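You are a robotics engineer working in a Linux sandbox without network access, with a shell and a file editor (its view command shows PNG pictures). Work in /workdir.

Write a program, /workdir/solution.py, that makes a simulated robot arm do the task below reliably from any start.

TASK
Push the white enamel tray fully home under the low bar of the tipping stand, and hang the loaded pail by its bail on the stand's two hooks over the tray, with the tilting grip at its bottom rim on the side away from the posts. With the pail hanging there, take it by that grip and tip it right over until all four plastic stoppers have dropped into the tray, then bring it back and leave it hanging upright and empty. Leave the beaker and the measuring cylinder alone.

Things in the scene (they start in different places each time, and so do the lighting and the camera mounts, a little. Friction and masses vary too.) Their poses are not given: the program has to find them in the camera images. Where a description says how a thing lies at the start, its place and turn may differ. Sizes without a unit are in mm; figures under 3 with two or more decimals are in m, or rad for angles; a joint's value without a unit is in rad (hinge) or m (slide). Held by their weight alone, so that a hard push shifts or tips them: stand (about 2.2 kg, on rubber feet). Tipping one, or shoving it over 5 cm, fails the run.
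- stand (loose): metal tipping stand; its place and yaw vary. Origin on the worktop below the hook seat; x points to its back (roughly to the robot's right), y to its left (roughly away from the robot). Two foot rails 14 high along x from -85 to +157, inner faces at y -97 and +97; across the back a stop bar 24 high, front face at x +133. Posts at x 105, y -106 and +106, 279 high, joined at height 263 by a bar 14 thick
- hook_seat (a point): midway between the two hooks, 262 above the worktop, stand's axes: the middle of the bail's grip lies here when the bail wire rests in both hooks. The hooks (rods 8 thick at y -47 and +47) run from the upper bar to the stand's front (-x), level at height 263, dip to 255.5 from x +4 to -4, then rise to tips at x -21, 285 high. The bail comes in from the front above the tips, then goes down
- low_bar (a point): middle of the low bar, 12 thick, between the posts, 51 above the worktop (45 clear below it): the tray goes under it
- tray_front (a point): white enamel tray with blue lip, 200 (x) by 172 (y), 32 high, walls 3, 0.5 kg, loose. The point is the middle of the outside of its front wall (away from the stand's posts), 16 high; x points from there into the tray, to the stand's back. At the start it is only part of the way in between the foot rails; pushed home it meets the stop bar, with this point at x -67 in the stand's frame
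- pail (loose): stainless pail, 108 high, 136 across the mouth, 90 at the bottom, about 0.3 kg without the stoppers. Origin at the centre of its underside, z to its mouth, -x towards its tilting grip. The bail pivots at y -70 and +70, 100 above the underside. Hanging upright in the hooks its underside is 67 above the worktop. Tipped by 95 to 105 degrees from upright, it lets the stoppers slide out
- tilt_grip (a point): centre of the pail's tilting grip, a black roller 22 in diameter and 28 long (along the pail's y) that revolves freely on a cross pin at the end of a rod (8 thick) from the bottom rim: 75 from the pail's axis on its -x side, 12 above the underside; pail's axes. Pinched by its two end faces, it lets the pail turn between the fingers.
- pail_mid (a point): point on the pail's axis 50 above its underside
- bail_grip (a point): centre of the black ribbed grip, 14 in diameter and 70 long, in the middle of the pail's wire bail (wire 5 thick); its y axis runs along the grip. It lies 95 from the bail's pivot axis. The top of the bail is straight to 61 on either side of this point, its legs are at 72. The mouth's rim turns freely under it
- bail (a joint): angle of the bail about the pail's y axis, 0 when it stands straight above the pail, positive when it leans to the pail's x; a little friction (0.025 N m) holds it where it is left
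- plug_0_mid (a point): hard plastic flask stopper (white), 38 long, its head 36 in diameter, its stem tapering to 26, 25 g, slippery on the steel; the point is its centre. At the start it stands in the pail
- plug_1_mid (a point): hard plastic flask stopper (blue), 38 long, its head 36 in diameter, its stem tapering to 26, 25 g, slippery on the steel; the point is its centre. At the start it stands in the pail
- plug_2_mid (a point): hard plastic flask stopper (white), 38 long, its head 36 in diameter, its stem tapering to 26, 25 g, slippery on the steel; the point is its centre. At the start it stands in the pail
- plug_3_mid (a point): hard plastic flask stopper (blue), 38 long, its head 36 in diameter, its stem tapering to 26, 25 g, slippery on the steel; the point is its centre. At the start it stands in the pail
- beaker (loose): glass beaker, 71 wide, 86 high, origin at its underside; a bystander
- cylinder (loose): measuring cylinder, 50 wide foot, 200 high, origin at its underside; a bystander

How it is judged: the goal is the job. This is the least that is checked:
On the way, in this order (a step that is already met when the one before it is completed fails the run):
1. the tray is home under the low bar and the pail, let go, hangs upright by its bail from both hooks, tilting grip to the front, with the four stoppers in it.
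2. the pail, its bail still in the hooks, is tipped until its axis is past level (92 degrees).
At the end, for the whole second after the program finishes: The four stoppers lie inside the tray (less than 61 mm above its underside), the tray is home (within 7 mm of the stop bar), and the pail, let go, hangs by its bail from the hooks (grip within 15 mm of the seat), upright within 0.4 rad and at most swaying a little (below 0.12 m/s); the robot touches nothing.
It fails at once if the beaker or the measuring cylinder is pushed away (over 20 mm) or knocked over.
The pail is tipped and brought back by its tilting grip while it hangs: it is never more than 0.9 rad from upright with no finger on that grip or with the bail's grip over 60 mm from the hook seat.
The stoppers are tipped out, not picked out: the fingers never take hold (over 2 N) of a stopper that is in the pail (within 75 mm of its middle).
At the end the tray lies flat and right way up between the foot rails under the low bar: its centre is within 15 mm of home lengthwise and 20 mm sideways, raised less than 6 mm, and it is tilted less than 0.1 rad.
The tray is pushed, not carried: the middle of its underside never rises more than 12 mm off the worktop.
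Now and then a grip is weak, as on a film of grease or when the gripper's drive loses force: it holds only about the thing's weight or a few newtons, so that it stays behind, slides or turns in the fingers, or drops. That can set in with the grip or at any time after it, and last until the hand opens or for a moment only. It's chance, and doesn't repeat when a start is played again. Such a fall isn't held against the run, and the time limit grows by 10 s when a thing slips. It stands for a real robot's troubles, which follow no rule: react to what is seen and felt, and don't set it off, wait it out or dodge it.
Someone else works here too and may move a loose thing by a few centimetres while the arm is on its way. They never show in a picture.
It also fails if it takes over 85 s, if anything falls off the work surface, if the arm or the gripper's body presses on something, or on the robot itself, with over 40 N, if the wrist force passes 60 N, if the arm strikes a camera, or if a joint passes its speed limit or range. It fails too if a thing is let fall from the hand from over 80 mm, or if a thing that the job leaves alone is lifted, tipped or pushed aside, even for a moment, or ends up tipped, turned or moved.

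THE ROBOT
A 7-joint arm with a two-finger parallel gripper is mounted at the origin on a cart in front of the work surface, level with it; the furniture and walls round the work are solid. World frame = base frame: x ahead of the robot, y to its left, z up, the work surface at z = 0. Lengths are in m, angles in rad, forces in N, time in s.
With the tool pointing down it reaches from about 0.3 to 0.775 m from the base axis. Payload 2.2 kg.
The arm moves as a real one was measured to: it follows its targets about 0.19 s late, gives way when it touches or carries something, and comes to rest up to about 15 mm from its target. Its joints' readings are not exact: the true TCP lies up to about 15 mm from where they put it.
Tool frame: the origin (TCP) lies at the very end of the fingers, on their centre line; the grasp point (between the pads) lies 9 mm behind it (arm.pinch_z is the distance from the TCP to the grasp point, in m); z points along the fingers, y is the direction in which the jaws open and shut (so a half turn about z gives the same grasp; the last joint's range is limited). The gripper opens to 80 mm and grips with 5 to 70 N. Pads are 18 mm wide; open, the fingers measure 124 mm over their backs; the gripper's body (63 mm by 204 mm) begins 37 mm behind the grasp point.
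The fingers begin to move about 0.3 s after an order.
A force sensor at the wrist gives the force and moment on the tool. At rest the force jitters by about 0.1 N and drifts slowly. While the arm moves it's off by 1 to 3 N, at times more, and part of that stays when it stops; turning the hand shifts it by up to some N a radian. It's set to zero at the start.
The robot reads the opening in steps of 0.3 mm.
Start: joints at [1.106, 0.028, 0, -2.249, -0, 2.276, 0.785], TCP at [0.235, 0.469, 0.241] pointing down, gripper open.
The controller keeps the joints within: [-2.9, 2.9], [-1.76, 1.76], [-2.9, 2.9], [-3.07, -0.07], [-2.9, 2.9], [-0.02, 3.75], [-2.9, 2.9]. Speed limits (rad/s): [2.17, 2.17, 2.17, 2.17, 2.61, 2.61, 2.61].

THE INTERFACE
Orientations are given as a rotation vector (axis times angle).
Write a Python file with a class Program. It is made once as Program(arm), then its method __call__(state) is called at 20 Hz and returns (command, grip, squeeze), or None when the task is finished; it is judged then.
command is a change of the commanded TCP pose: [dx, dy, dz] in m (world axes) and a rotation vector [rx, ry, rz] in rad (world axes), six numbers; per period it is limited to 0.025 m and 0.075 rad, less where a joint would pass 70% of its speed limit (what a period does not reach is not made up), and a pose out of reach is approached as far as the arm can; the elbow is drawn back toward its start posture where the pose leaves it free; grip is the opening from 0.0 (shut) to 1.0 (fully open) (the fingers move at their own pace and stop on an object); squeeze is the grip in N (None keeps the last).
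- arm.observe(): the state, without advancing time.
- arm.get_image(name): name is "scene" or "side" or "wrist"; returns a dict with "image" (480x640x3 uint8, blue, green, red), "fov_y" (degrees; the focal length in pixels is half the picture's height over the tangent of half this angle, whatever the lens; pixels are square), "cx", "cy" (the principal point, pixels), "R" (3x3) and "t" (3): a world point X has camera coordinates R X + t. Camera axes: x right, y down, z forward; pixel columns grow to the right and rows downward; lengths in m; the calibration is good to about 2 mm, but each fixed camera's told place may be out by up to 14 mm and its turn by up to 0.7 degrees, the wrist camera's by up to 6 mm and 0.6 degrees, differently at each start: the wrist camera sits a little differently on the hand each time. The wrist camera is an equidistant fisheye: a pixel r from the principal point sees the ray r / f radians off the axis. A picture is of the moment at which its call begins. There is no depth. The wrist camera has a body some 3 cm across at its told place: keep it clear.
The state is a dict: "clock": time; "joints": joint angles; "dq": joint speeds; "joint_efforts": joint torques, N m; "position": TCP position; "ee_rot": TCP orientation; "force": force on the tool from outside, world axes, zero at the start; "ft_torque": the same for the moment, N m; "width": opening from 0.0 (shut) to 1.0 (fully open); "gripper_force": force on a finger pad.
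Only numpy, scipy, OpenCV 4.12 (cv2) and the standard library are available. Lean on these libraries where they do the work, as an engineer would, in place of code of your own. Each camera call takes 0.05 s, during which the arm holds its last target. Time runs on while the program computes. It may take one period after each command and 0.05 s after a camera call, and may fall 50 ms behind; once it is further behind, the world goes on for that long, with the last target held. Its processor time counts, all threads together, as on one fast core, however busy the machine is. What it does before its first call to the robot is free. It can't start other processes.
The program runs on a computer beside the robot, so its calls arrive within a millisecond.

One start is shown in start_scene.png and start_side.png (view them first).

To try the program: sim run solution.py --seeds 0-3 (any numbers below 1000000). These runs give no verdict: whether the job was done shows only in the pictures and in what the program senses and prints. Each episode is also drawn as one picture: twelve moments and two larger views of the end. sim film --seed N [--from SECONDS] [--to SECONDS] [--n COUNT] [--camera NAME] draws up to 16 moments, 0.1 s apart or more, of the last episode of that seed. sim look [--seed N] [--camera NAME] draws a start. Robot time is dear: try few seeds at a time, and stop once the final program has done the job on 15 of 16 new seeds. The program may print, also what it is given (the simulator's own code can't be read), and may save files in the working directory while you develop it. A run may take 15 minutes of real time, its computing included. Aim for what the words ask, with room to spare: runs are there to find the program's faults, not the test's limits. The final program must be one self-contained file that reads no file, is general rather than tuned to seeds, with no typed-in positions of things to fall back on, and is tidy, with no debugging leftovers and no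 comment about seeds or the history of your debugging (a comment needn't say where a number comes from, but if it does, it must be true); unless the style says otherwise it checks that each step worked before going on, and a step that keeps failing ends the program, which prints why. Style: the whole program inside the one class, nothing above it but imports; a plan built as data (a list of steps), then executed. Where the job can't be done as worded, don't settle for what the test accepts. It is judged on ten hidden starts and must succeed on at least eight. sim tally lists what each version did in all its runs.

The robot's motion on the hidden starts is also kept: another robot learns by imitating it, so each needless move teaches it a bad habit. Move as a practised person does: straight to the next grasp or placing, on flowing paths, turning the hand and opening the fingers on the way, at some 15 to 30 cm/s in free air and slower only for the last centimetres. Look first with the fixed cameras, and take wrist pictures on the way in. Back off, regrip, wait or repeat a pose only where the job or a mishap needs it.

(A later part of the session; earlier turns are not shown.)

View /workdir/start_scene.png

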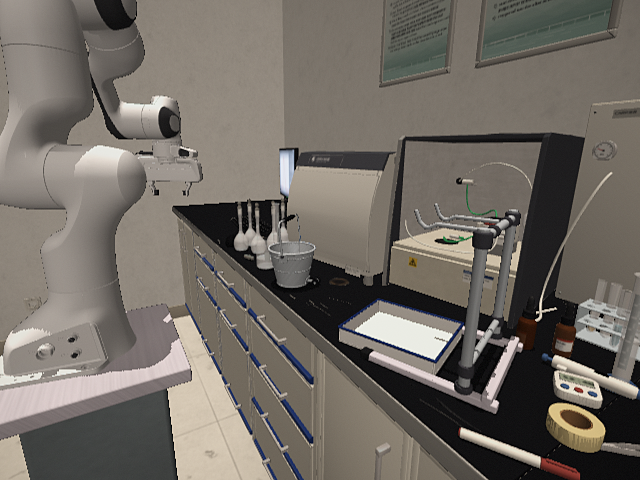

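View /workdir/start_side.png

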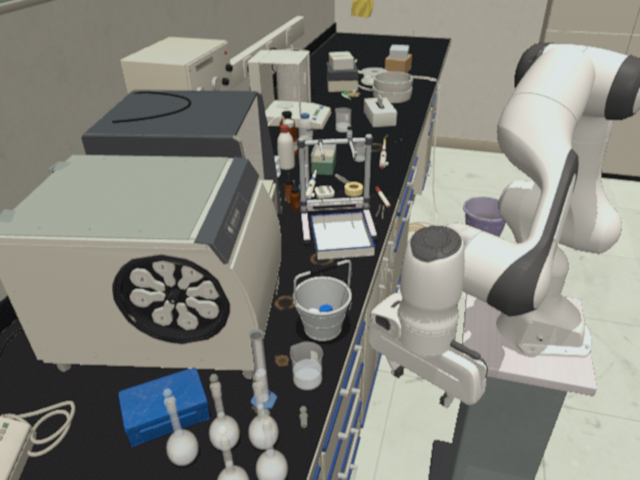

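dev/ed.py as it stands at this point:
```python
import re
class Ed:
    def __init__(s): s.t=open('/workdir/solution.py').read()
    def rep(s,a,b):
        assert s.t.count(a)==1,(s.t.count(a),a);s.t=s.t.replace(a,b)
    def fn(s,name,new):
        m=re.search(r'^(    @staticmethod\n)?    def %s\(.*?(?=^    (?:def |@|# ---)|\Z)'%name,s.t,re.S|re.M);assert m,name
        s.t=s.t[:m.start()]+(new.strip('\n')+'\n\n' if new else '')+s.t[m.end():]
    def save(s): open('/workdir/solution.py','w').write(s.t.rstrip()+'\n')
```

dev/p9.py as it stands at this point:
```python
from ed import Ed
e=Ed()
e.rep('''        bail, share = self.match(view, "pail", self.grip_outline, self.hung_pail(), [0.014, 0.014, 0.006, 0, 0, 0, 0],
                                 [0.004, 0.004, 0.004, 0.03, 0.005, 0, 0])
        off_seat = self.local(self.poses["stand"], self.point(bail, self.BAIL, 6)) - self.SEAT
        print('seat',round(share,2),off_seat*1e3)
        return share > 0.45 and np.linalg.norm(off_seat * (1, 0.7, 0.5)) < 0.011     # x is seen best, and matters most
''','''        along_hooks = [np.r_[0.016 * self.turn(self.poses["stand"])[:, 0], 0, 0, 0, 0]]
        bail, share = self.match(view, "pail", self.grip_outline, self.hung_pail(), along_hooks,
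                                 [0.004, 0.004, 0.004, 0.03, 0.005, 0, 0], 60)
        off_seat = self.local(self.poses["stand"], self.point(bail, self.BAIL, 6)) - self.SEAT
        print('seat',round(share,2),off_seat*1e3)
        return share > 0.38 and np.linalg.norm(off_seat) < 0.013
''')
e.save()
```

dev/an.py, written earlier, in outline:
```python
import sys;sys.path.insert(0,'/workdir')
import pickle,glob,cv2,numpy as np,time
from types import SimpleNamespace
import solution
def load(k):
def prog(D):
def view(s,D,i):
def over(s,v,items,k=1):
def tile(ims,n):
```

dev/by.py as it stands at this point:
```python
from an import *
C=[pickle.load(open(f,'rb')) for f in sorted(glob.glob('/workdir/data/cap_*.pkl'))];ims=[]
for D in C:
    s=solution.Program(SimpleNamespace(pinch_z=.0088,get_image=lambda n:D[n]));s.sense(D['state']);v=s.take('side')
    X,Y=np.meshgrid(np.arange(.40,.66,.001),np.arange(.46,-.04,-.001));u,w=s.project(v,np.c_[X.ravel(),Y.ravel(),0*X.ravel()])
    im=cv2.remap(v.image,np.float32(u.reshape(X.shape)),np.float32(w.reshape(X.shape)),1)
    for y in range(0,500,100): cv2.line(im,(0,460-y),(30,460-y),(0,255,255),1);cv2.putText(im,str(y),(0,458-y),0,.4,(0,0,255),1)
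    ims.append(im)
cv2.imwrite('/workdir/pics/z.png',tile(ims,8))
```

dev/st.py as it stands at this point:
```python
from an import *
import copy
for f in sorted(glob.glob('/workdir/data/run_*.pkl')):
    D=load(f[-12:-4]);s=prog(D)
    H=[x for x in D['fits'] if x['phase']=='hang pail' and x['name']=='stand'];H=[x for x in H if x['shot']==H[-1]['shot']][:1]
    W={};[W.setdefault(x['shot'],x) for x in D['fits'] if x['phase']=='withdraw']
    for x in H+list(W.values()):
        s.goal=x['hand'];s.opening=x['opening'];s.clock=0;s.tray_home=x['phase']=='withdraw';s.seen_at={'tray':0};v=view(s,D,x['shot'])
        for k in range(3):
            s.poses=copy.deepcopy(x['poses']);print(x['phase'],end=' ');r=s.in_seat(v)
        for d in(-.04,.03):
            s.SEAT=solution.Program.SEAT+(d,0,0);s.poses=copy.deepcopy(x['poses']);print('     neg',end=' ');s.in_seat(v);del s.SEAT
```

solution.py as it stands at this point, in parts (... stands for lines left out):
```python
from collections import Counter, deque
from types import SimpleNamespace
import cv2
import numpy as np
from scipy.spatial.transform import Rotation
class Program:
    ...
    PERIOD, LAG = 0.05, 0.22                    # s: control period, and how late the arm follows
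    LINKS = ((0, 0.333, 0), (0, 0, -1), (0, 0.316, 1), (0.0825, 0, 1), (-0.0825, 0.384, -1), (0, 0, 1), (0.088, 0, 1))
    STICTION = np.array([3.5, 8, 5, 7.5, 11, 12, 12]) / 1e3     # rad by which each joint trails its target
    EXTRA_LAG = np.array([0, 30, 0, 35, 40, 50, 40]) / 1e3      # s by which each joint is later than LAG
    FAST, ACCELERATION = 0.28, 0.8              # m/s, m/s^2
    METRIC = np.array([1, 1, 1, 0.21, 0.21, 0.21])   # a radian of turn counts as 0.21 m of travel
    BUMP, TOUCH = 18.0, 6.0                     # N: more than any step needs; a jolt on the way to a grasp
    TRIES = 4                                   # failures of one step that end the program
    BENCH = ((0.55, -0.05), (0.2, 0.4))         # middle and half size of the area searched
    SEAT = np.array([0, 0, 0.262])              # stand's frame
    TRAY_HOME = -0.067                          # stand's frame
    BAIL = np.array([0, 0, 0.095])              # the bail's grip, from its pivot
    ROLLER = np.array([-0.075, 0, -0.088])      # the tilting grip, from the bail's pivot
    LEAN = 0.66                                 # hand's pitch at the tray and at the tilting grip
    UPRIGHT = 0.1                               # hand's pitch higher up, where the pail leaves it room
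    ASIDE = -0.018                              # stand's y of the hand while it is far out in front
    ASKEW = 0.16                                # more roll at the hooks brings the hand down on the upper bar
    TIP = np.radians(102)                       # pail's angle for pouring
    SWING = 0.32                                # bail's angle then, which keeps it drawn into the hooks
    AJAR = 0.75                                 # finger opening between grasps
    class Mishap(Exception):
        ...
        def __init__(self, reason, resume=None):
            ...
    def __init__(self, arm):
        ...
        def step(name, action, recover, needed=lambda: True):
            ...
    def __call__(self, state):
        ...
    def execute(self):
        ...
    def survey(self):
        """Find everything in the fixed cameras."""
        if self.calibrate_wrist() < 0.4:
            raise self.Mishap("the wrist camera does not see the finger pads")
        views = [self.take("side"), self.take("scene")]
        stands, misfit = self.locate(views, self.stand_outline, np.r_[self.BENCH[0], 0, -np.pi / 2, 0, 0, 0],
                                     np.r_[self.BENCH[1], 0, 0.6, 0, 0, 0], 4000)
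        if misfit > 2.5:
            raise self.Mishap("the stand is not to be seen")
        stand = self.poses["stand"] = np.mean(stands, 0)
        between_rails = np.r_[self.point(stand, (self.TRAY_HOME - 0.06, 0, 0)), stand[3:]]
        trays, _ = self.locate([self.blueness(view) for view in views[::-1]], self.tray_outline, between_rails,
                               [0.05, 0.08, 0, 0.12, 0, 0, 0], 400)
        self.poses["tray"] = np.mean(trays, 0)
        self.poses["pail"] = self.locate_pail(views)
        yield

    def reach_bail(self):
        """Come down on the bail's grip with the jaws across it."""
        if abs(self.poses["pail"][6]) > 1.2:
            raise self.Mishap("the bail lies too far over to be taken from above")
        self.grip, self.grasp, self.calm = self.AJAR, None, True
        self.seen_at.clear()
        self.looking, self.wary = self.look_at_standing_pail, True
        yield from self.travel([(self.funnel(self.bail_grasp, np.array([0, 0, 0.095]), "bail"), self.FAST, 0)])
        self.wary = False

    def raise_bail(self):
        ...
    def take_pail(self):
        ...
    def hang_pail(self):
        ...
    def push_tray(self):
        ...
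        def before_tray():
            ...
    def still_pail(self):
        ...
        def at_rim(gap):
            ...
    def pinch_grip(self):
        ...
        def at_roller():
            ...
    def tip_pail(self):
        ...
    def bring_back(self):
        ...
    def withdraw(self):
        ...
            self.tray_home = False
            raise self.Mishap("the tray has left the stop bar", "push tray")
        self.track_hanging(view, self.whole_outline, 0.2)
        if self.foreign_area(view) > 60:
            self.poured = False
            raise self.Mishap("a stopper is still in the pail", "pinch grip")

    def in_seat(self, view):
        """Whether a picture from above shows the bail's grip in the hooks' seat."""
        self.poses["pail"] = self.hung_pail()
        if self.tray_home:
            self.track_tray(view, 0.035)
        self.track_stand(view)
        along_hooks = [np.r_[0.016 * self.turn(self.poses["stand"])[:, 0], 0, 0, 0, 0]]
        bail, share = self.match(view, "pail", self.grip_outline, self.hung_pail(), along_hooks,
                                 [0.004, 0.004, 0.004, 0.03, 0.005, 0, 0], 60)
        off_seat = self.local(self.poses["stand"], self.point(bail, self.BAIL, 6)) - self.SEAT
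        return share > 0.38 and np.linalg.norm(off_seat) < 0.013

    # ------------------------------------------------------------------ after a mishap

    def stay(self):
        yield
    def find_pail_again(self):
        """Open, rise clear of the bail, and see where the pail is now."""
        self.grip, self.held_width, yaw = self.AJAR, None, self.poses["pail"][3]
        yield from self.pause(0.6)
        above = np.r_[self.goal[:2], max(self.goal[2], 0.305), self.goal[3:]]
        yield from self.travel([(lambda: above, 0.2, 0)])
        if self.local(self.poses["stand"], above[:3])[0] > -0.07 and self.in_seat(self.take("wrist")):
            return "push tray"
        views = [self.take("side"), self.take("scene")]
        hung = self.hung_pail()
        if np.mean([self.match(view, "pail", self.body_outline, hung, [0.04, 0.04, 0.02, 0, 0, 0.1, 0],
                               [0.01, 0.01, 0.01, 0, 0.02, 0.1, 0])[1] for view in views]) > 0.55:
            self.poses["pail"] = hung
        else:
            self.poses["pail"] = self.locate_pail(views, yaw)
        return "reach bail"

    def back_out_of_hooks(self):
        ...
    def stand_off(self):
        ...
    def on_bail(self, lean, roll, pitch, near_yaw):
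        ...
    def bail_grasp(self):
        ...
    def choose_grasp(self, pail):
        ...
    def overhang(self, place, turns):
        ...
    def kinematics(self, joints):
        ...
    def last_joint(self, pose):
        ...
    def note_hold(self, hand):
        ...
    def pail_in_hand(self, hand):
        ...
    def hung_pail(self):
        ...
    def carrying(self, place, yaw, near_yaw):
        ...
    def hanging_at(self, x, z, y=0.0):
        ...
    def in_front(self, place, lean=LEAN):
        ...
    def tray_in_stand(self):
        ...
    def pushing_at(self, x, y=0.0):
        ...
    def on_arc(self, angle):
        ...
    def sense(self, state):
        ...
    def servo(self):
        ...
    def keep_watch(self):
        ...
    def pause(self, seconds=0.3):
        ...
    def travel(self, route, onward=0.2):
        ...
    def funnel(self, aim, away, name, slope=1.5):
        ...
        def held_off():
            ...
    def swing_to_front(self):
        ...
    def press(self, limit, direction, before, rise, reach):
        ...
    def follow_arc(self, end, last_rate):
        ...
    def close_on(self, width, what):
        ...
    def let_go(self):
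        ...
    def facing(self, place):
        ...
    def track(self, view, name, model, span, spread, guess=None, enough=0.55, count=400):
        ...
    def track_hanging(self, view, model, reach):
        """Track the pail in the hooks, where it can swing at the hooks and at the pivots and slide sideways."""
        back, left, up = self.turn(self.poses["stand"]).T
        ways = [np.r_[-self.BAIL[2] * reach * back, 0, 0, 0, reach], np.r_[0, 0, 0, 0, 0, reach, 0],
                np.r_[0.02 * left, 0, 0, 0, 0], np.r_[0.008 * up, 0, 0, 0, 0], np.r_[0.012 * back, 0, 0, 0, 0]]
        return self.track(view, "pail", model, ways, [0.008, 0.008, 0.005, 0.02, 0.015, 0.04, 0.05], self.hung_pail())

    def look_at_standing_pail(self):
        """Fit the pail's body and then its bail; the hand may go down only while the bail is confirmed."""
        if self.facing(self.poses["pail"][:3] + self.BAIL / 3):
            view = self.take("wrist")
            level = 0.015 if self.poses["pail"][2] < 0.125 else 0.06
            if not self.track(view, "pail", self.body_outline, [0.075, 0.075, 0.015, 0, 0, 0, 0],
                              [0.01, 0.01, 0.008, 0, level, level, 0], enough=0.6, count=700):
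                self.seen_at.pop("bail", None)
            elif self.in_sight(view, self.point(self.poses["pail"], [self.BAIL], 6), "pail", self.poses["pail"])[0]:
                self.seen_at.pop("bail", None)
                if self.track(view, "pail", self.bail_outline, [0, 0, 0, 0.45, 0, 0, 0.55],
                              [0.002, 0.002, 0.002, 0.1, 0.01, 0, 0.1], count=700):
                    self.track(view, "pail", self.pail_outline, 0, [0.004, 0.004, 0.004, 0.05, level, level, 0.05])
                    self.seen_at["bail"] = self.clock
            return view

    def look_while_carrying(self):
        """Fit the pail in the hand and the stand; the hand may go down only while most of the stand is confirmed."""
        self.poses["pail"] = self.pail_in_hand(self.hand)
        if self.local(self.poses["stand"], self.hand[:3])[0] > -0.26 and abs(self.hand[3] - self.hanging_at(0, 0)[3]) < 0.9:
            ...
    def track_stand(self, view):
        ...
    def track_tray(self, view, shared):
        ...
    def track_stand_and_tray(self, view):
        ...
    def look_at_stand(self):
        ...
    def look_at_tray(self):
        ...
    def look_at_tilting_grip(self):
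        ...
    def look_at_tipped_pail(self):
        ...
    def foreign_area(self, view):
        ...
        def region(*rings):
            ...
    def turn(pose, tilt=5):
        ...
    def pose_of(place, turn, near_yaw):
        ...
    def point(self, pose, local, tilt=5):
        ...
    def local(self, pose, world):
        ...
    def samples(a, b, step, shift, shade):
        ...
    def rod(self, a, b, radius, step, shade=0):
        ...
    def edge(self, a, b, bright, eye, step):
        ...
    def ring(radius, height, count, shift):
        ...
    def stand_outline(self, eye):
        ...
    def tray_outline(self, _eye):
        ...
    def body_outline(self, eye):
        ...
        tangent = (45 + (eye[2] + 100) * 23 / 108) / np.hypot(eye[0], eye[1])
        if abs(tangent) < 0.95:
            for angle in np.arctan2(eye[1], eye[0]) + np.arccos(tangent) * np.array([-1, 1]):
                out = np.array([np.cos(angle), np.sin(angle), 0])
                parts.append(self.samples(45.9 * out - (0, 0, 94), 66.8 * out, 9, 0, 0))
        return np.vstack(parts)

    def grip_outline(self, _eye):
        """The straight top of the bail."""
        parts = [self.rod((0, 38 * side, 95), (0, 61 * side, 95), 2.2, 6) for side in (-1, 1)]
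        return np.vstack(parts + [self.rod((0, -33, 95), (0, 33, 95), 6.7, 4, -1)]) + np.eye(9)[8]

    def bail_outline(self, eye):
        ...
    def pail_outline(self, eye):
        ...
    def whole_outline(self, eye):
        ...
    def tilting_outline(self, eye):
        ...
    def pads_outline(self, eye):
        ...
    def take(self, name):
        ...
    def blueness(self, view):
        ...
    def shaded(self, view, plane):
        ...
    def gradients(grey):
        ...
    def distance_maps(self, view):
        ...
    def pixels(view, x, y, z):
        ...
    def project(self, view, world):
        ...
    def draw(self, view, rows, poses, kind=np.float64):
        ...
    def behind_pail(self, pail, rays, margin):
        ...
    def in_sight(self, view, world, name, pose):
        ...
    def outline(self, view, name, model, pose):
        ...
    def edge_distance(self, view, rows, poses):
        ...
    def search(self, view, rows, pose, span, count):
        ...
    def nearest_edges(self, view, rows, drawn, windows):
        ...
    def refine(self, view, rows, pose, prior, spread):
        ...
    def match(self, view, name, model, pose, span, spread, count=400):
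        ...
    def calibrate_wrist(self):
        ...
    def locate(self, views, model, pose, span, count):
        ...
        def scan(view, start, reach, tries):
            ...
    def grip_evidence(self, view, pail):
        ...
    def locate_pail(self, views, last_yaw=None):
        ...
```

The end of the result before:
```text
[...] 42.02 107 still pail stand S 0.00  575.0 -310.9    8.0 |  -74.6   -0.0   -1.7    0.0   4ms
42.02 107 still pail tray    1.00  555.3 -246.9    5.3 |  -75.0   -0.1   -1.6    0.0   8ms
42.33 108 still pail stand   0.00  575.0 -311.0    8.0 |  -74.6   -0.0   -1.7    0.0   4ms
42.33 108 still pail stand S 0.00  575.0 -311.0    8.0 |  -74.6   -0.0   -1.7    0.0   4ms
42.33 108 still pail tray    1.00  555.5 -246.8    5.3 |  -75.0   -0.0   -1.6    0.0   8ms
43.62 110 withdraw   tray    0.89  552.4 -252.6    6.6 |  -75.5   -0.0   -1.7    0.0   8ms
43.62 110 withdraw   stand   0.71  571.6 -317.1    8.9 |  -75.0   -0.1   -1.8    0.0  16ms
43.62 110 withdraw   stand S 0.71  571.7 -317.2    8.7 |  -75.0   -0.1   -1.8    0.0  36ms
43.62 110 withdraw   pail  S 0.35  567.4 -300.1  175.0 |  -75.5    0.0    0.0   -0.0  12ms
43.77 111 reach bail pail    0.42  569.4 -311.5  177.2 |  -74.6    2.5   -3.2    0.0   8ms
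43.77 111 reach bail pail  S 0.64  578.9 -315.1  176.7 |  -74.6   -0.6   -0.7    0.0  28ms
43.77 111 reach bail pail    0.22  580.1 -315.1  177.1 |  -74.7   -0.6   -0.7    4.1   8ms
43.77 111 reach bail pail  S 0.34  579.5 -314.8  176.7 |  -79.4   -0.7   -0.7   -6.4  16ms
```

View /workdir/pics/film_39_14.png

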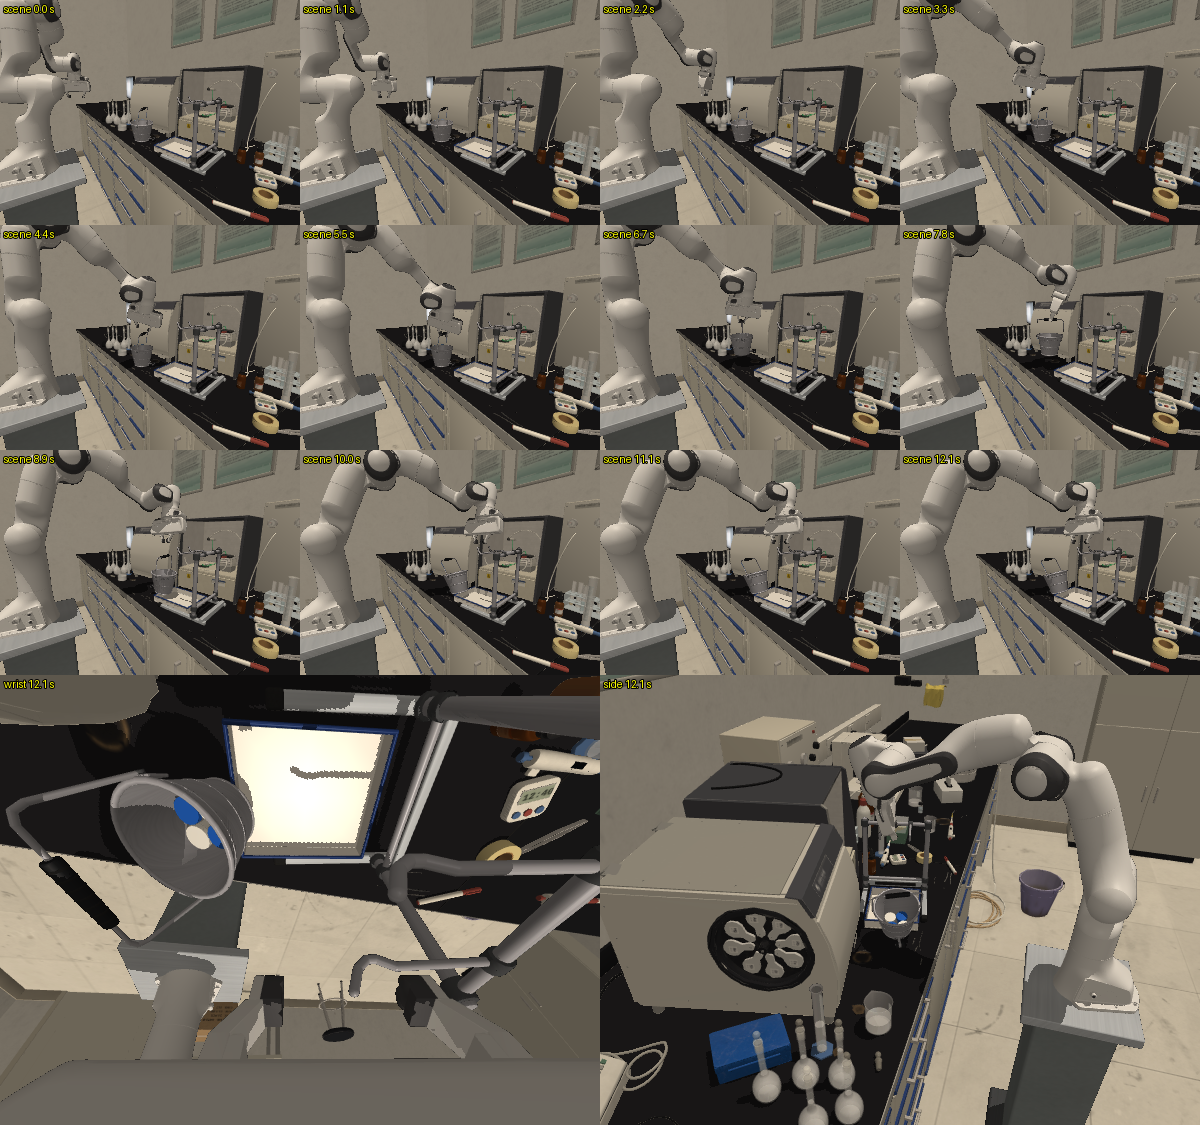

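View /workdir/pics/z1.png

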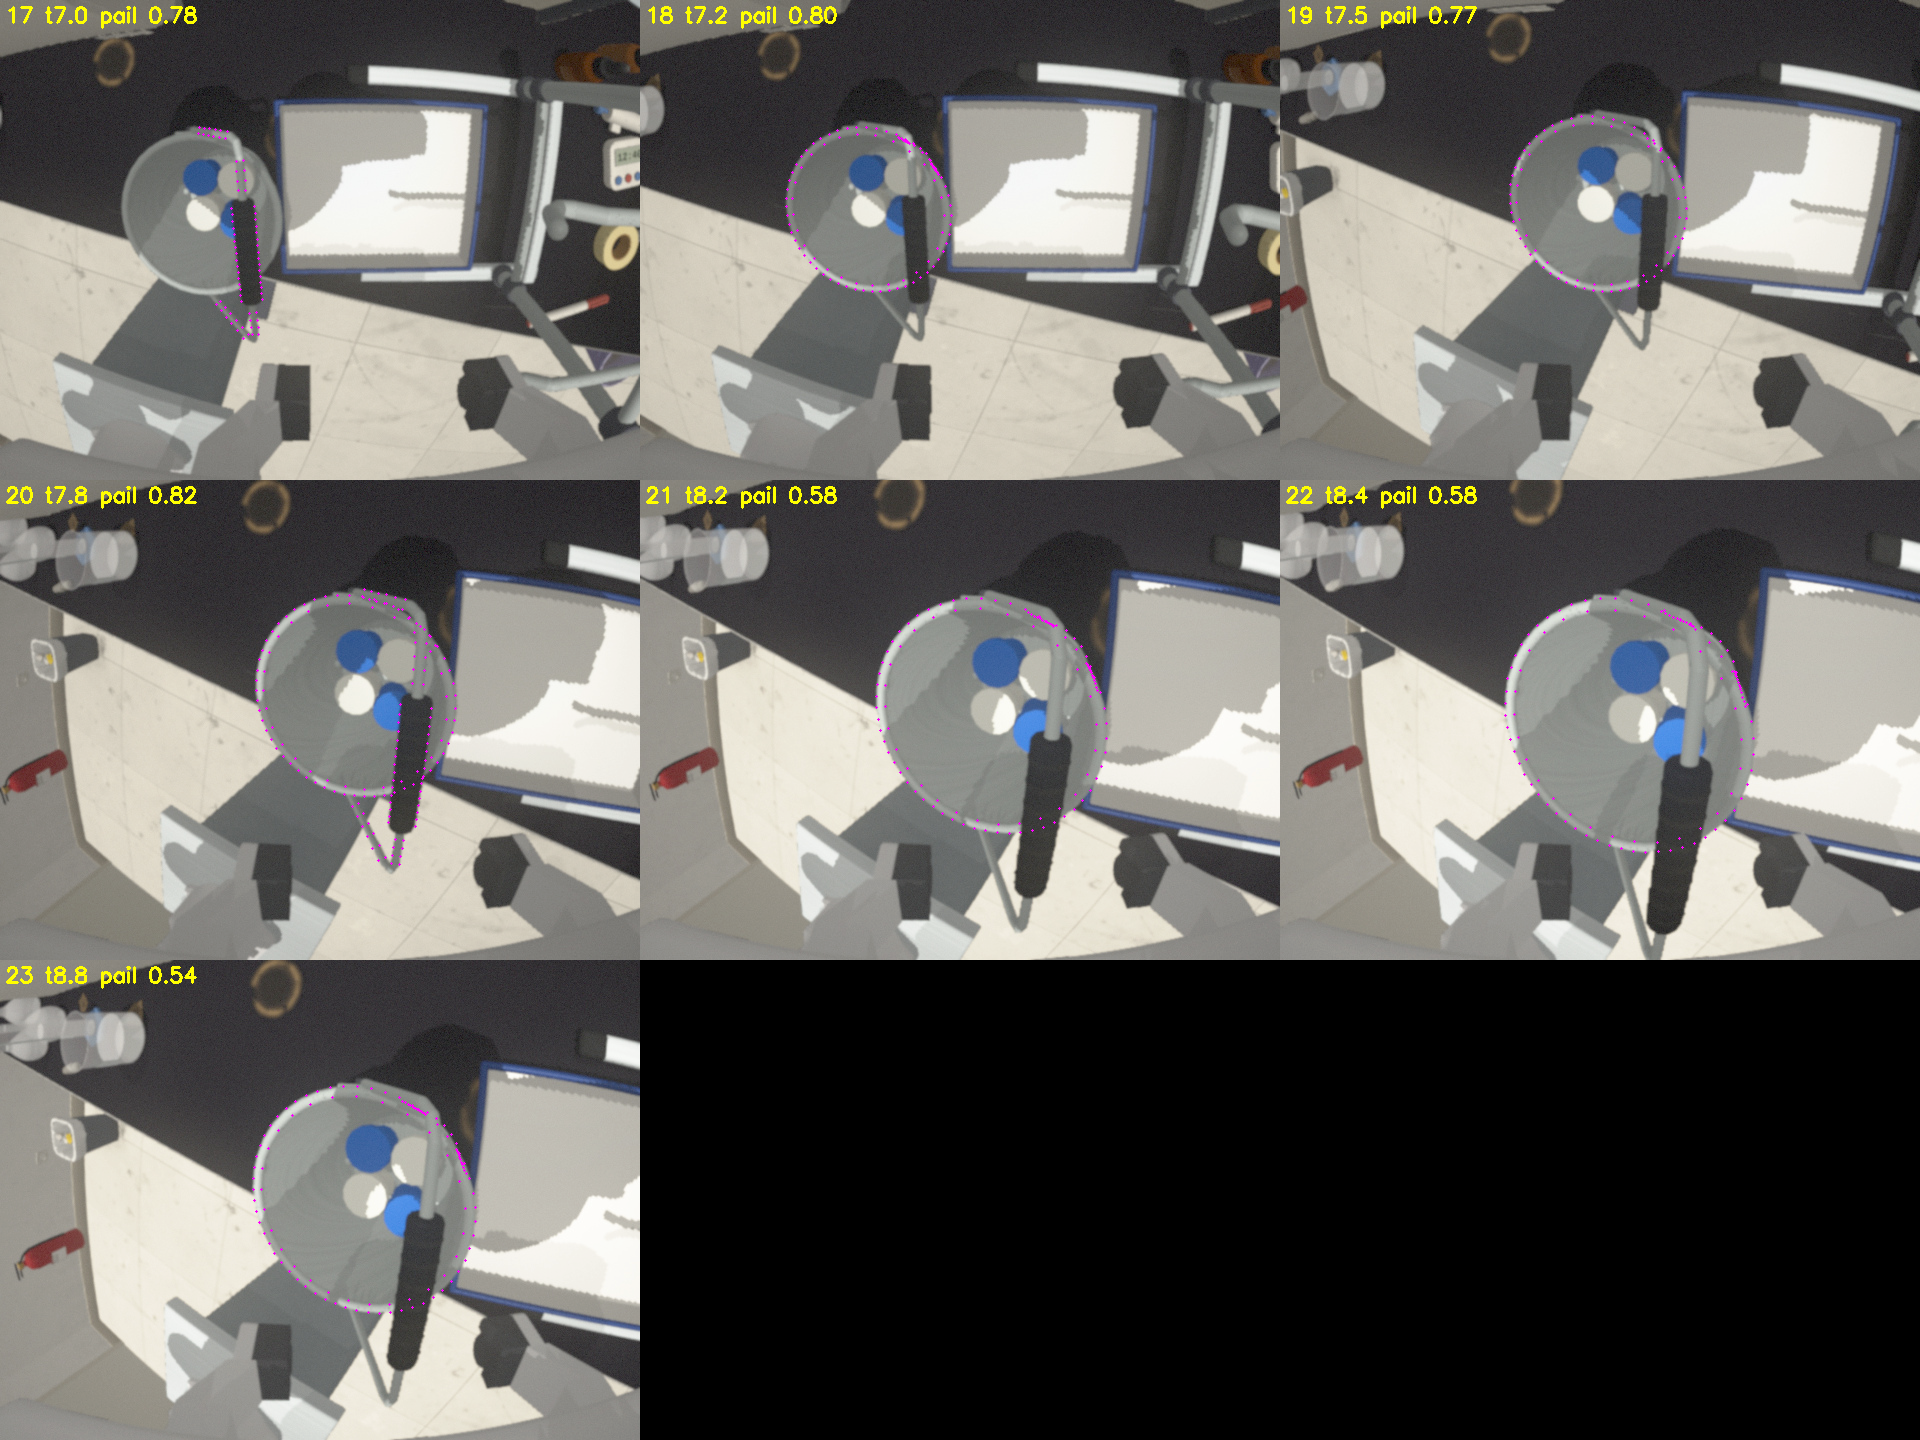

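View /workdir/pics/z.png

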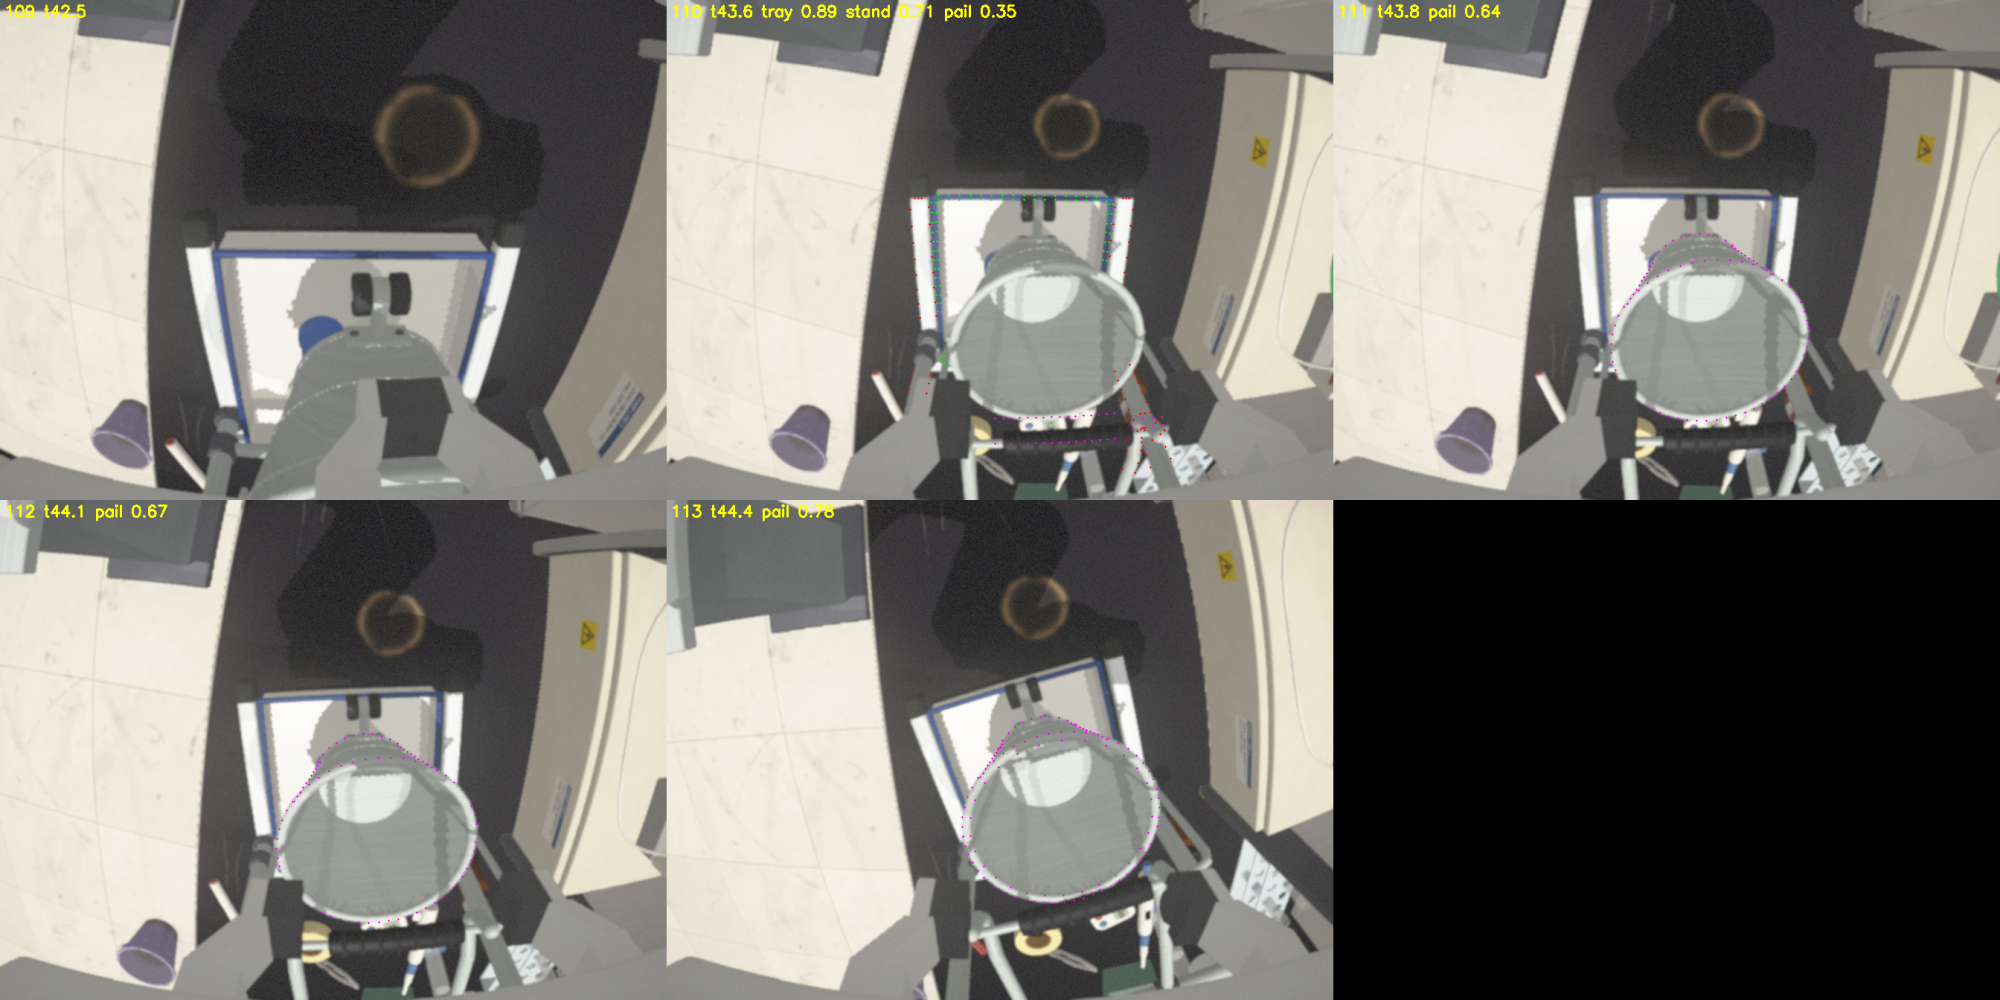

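```bash
cd /workdir/dev && cat > p9.py <<'E'
from ed import Ed
e=Ed()
e.fn('in_seat','''
    def in_seat(self, view):
        """Whether a picture from above shows the bail's grip, or else the pail under it, where the hooks hold them."""
        self.poses["pail"] = self.hung_pail()
        if self.tray_home:
            self.track_tray(view, 0.035)
        self.track_stand(view)
        seen = (self.track(view, "pail", self.grip_outline, 0, [0.004] * 3 + [0.03, 0.005, 0, 0], self.hung_pail(), 0.7)
                or self.track_hanging(view, self.whole_outline, 0.2))
        return seen and np.linalg.norm((self.poses["pail"] - self.hung_pail())[:3]) < 0.014
''')
e.fn('look_at_standing_pail','''
    def look_at_standing_pail(self):
        """Fit the pail's body and then its bail; the hand may go down only while the bail is confirmed."""
        pail = self.poses["pail"]
        if self.facing(pail[:3] + self.BAIL / 3):
            view, known = self.take("wrist"), self.seen_at.pop("bail", None)
            level = 0.015 if pail[2] < 0.125 and np.abs(pail[4:6]).max() < 0.07 else 0.07
            if (self.track(view, "pail", self.body_outline, [0.075, 0.075, 0.015, 0, level, level, 0],
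                           [0.01, 0.01, 0.008, 0, level, level, 0], enough=0.42 if known else 0.58, count=700)
                    and self.track(view, "pail", self.bail_outline, [0, 0, 0, 0.45, 0, 0, 0.55],
                                   [0.002, 0.002, 0.002, 0.1, 0.01, 0, 0.1], count=700)):
                self.track(view, "pail", self.pail_outline, 0, [0.004, 0.004, 0.004, 0.05, level, level, 0.05])
                self.seen_at["bail"] = self.clock
            return view
''')
e.rep('''            elif self.in_sight(''','''XX''') if 0 else None
e.rep('''            if (self.track(view, "pail", self.body_outline, [0.075, 0.075, 0.015, 0, level, level, 0],
                           [0.01, 0.01, 0.008, 0, level, level, 0], enough=0.42 if known else 0.58, count=700)
                    and self.track(view, "pail", self.bail_outline, [0, 0, 0, 0.45, 0, 0, 0.55],
                                   [0.002, 0.002, 0.002, 0.1, 0.01, 0, 0.1], count=700)):
''','''            if (self.track(view, "pail", self.body_outline, [0.075, 0.075, 0.015, 0, level, level, 0],
                           [0.01, 0.01, 0.008, 0, level, level, 0], enough=0.42 if known else 0.58, count=700)
                    and self.in_sight(view, self.point(self.poses["pail"], [self.BAIL], 6), "pail", self.poses["pail"])[0]
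                    and self.track(view, "pail", self.bail_outline, [0, 0, 0, 0.45, 0, 0, 0.55],
                                   [0.002, 0.002, 0.002, 0.1, 0.01, 0, 0.1], count=700)):
''')
e.fn('locate_pail','''
    def locate_pail(self, views, last=None):
        """The pail on the worktop: first its body, then its bail, then which way it faces.

        A pail that was lost at the pose `last` still faces much the same way, but may lean on the tray.
        """
        anywhere = np.r_[self.BENCH[0], 0.1, 0 if last is None else last[3], 0, 0, 0]
        bodies, misfit = self.locate(views, self.body_outline, anywhere, np.r_[self.BENCH[1], np.zeros(5)], 2500)
        yaws, leans, give = np.arange(0, np.pi, 0.07), np.arange(-0.9, 0.91, 0.05), 0
        if last is not None:
            yaws, leans = np.arange(-0.9, 0.91, 0.06), np.arange(-2.2, 2.21, 0.05)
            leaning, other = self.locate(views, self.body_outline, np.r_[last[:2], 0.11, anywhere[3:]],
                                         [0.12, 0.12, 0.015, 0, 0.55, 0.55, 0], 5000)
            print('misfit',misfit,other)
            if other < misfit - 0.25:
                bodies, misfit, give = leaning, other, 0.05
        if misfit > 2.4:
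            raise self.Mishap("no standing pail is to be seen on the worktop")
        bodies = [self.match(view, "pail", self.body_outline, body, 0, [0.01, 0.01, 0.005, 0, give, give, 0])[0]
                  for view, body in zip(views, bodies)]
        turns = np.zeros((yaws.size * leans.size, 7))
        turns[:, 3], turns[:, 6] = (grid.ravel() for grid in np.meshgrid(yaws, leans))
        misfits = sum(self.edge_distance(view, self.bail_outline(None), body + turns) for view, body in zip(views, bodies))
        bodies = [body + turns[misfits.argmin()] for body in bodies]
        pail = np.mean(bodies, 0)
        if last is None and sum(self.grip_evidence(view, body) for view, body in zip(views, bodies)) < 0:
            pail[3], pail[6] = pail[3] + np.pi, -pail[6]
        return pail
''')
e.rep('self.grip, self.held_width, yaw = self.AJAR, None, self.poses["pail"][3]','self.grip, self.held_width, last = self.AJAR, None, self.poses["pail"]')
e.rep('self.locate_pail(views, yaw)','self.locate_pail(views, last)')
e.rep('''        yield from self.pause(0.6)
        above''','''        yield from self.pause(0.9)
        above''')
e.save()
E
python3 p9.py; cat > lp.py <<'E'
from an import *
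import copy
ims=[]
for k in('1322','5816'):
    D=load(k);s=prog(D);S=D['shots'];last=[l for l in D['log'] if l['phase']=='REC hang pail'][0]['poses'];s.poses=copy.deepcopy(last)
    si=[i for i,x in enumerate(S) if x[0]=='side'];ci=[i for i,x in enumerate(S) if x[0]=='scene']
    for a,b in list(zip(si,ci))[1:4 if k=='1322' else 3]:
        for r in range(3):
            V=[view(s,D,a),view(s,D,b)];t=time.process_time()
            try: p=s.locate_pail(V,last['pail']);print(k,S[a][1],fmt(p),time.process_time()-t)
            except s.Mishap as m: print(m);p=None
        if p is not None:
          for v in V:
            u,w=s.project(v,p[None,:3]);im=over(s,v,[('pail',s.pail_outline,p)],2);ims.append(cv2.getRectSubPix(im,(400,400),(2*u[0],2*w[0])))
    if k=='1322':
        s.poses['pail']=p;v=view(s,D,len(S)-1);s.hand=v.hand;s.clock=1;s.facing=lambda p:True;m=solution.Program.match;sh=[]
        s.match=lambda *a:(sh.append(m(s,*a)),sh[-1])[1]
        for r in range(3): s.look_at_standing_pail();print(s.seen_at,fmt(s.poses['pail']),[round(x[1],2) for x in sh]);sh.clear()
        ims.append(over(s,v,[('pail',s.pail_outline,s.poses['pail'])])[:400,:400])
cv2.imwrite('/workdir/pics/z.png',tile(ims,4))
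E
python3 lp.py; sed -i "/print('misfit'/d" ../solution.py; cat > st.py <<'E'
from an import *
import copy
for f in sorted(glob.glob('/workdir/data/run_*.pkl')):
    D=load(f[-12:-4]);s=prog(D);W={}
    for x,y in zip(D['fits'],D['fits'][1:]+[None]):
        if x['model']=='grip_outline': W[x['shot']]=[z for z in D['fits'] if z['shot']==x['shot']][0]
    for x in W.values():
        s.goal=x['hand'];s.opening=x['opening'];s.clock=0;s.tray_home=x['t']>40;s.seen_at={'tray':0};v=view(s,D,x['shot']);m=solution.Program.match;sh=[];s.match=lambda *a:(sh.append((a[1],m(s,*a))),sh[-1][1])[1]
        s.poses=copy.deepcopy(x['poses']);r=s.in_seat(v);print(x['phase'],r,(s.poses['pail']-s.hung_pail())[:3]*1e3,[round(b[1],2) for a,b in sh if a=='pail'])
E
python3 st.py
```

View /workdir/pics/z.png

```text
misfit 2.466666666666667 1.3666666666666667
1322 9.9083  557.9  -41.0  117.7 |  -67.9   -5.5  -20.3  -34.4 2.684152544
misfit 2.466666666666667 1.4833333333333334
1322 9.9083  552.8  -43.8  118.6 |  -50.7    1.3  -16.0  -14.3 1.5483783730000003
misfit 2.477777777777778 1.5055555555555555
1322 9.9083  552.7  -44.5  118.2 |  -50.7    1.4  -16.1  -14.3 1.7418168329999997
misfit 2.4555555555555557 1.4
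1322 10.5417  562.5  -36.8  111.3 |  -67.9   -5.5  -20.5  -31.5 2.265174912000001
misfit 2.4444444444444446 1.211111111111111
1322 10.5417  558.6  -39.4  116.7 |  -67.9   -3.2  -18.9  -34.4 2.0142931920000002
misfit 2.4555555555555557 1.3833333333333333
1322 10.5417  557.7  -39.6  117.7 |  -67.9   -5.1  -20.1  -34.4 2.2199850780000006
misfit 2.5166666666666666 1.5944444444444443
1322 10.5417  563.2  -33.1  108.8 |  -64.5   -5.6  -22.7  -28.6 2.127122321
misfit 2.5166666666666666 1.4666666666666668
1322 10.5417  550.5  -42.0  122.3 |  -64.5    0.8  -19.0  -31.5 2.187245356000002
misfit 2.511111111111111 1.211111111111111
1322 10.5417  555.5  -40.3  120.8 |  -67.9   -3.0  -18.9  -34.4 1.7564899160000031
{'pail': 1, 'bail': 1}  548.6  -68.8  122.9 |  -66.8   -4.1  -20.5  -37.6 [np.float64(0.11), np.float64(0.87), np.float64(0.9), np.float64(0.84)]
{'pail': 1, 'bail': 1}  548.6  -68.8  122.8 |  -66.5   -4.2  -20.4  -38.1 [np.float64(0.86), np.float64(0.96), np.float64(0.86)]
{'pail': 1, 'bail': 1}  548.6  -68.8  122.8 |  -66.5   -4.3  -20.4  -38.2 [np.float64(0.87), np.float64(0.98), np.float64(0.86)]
misfit 1.6888888888888889 1.8777777777777778
5816 6.725  504.3  -99.8  100.4 |  -75.5   -0.0    0.0   34.4 3.031459692000002
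misfit 1.6888888888888889 1.761111111111111
5816 6.725  504.3  -99.8  100.4 |  -75.5   -0.0    0.0   34.4 3.1462138970000026
misfit 1.6888888888888889 1.7166666666666668
5816 6.725  504.3  -99.8  100.4 |  -75.5   -0.0    0.0   34.4 3.0032090110000027
misfit 1.7055555555555555 1.7666666666666666
5816 18.35  504.1 -100.4  100.7 |  -75.5   -0.0    0.0   34.4 3.2188685920000033
misfit 1.7055555555555555 2.738888888888889
5816 18.35  504.3 -100.3  100.6 |  -75.5   -0.0    0.0   34.4 2.491318722999999
misfit 1.7 2.5277777777777777
5816 18.35  504.3 -100.3  100.6 |  -75.5   -0.0    0.0   34.4 2.4266862249999974
REC hang pail False [1.1 1.3 1.8] [np.float64(0.04), np.float64(0.07), np.float64(0.16)]
REC reach bail False [0.  0.2 0.1] [np.float64(0.06), np.float64(0.09), np.float64(0.17)]
hang pail True [-0.3  1.   1.1] [np.float64(0.86)]
withdraw True [ 8.5 -3.4  0.7] [np.float64(0.42), np.float64(0.55), np.float64(0.74)]
hang pail True [-1.   3.7  0.3] [np.float64(0.93)]
withdraw True [-0.3  1.1 -2.3] [np.float64(0.7)]
```

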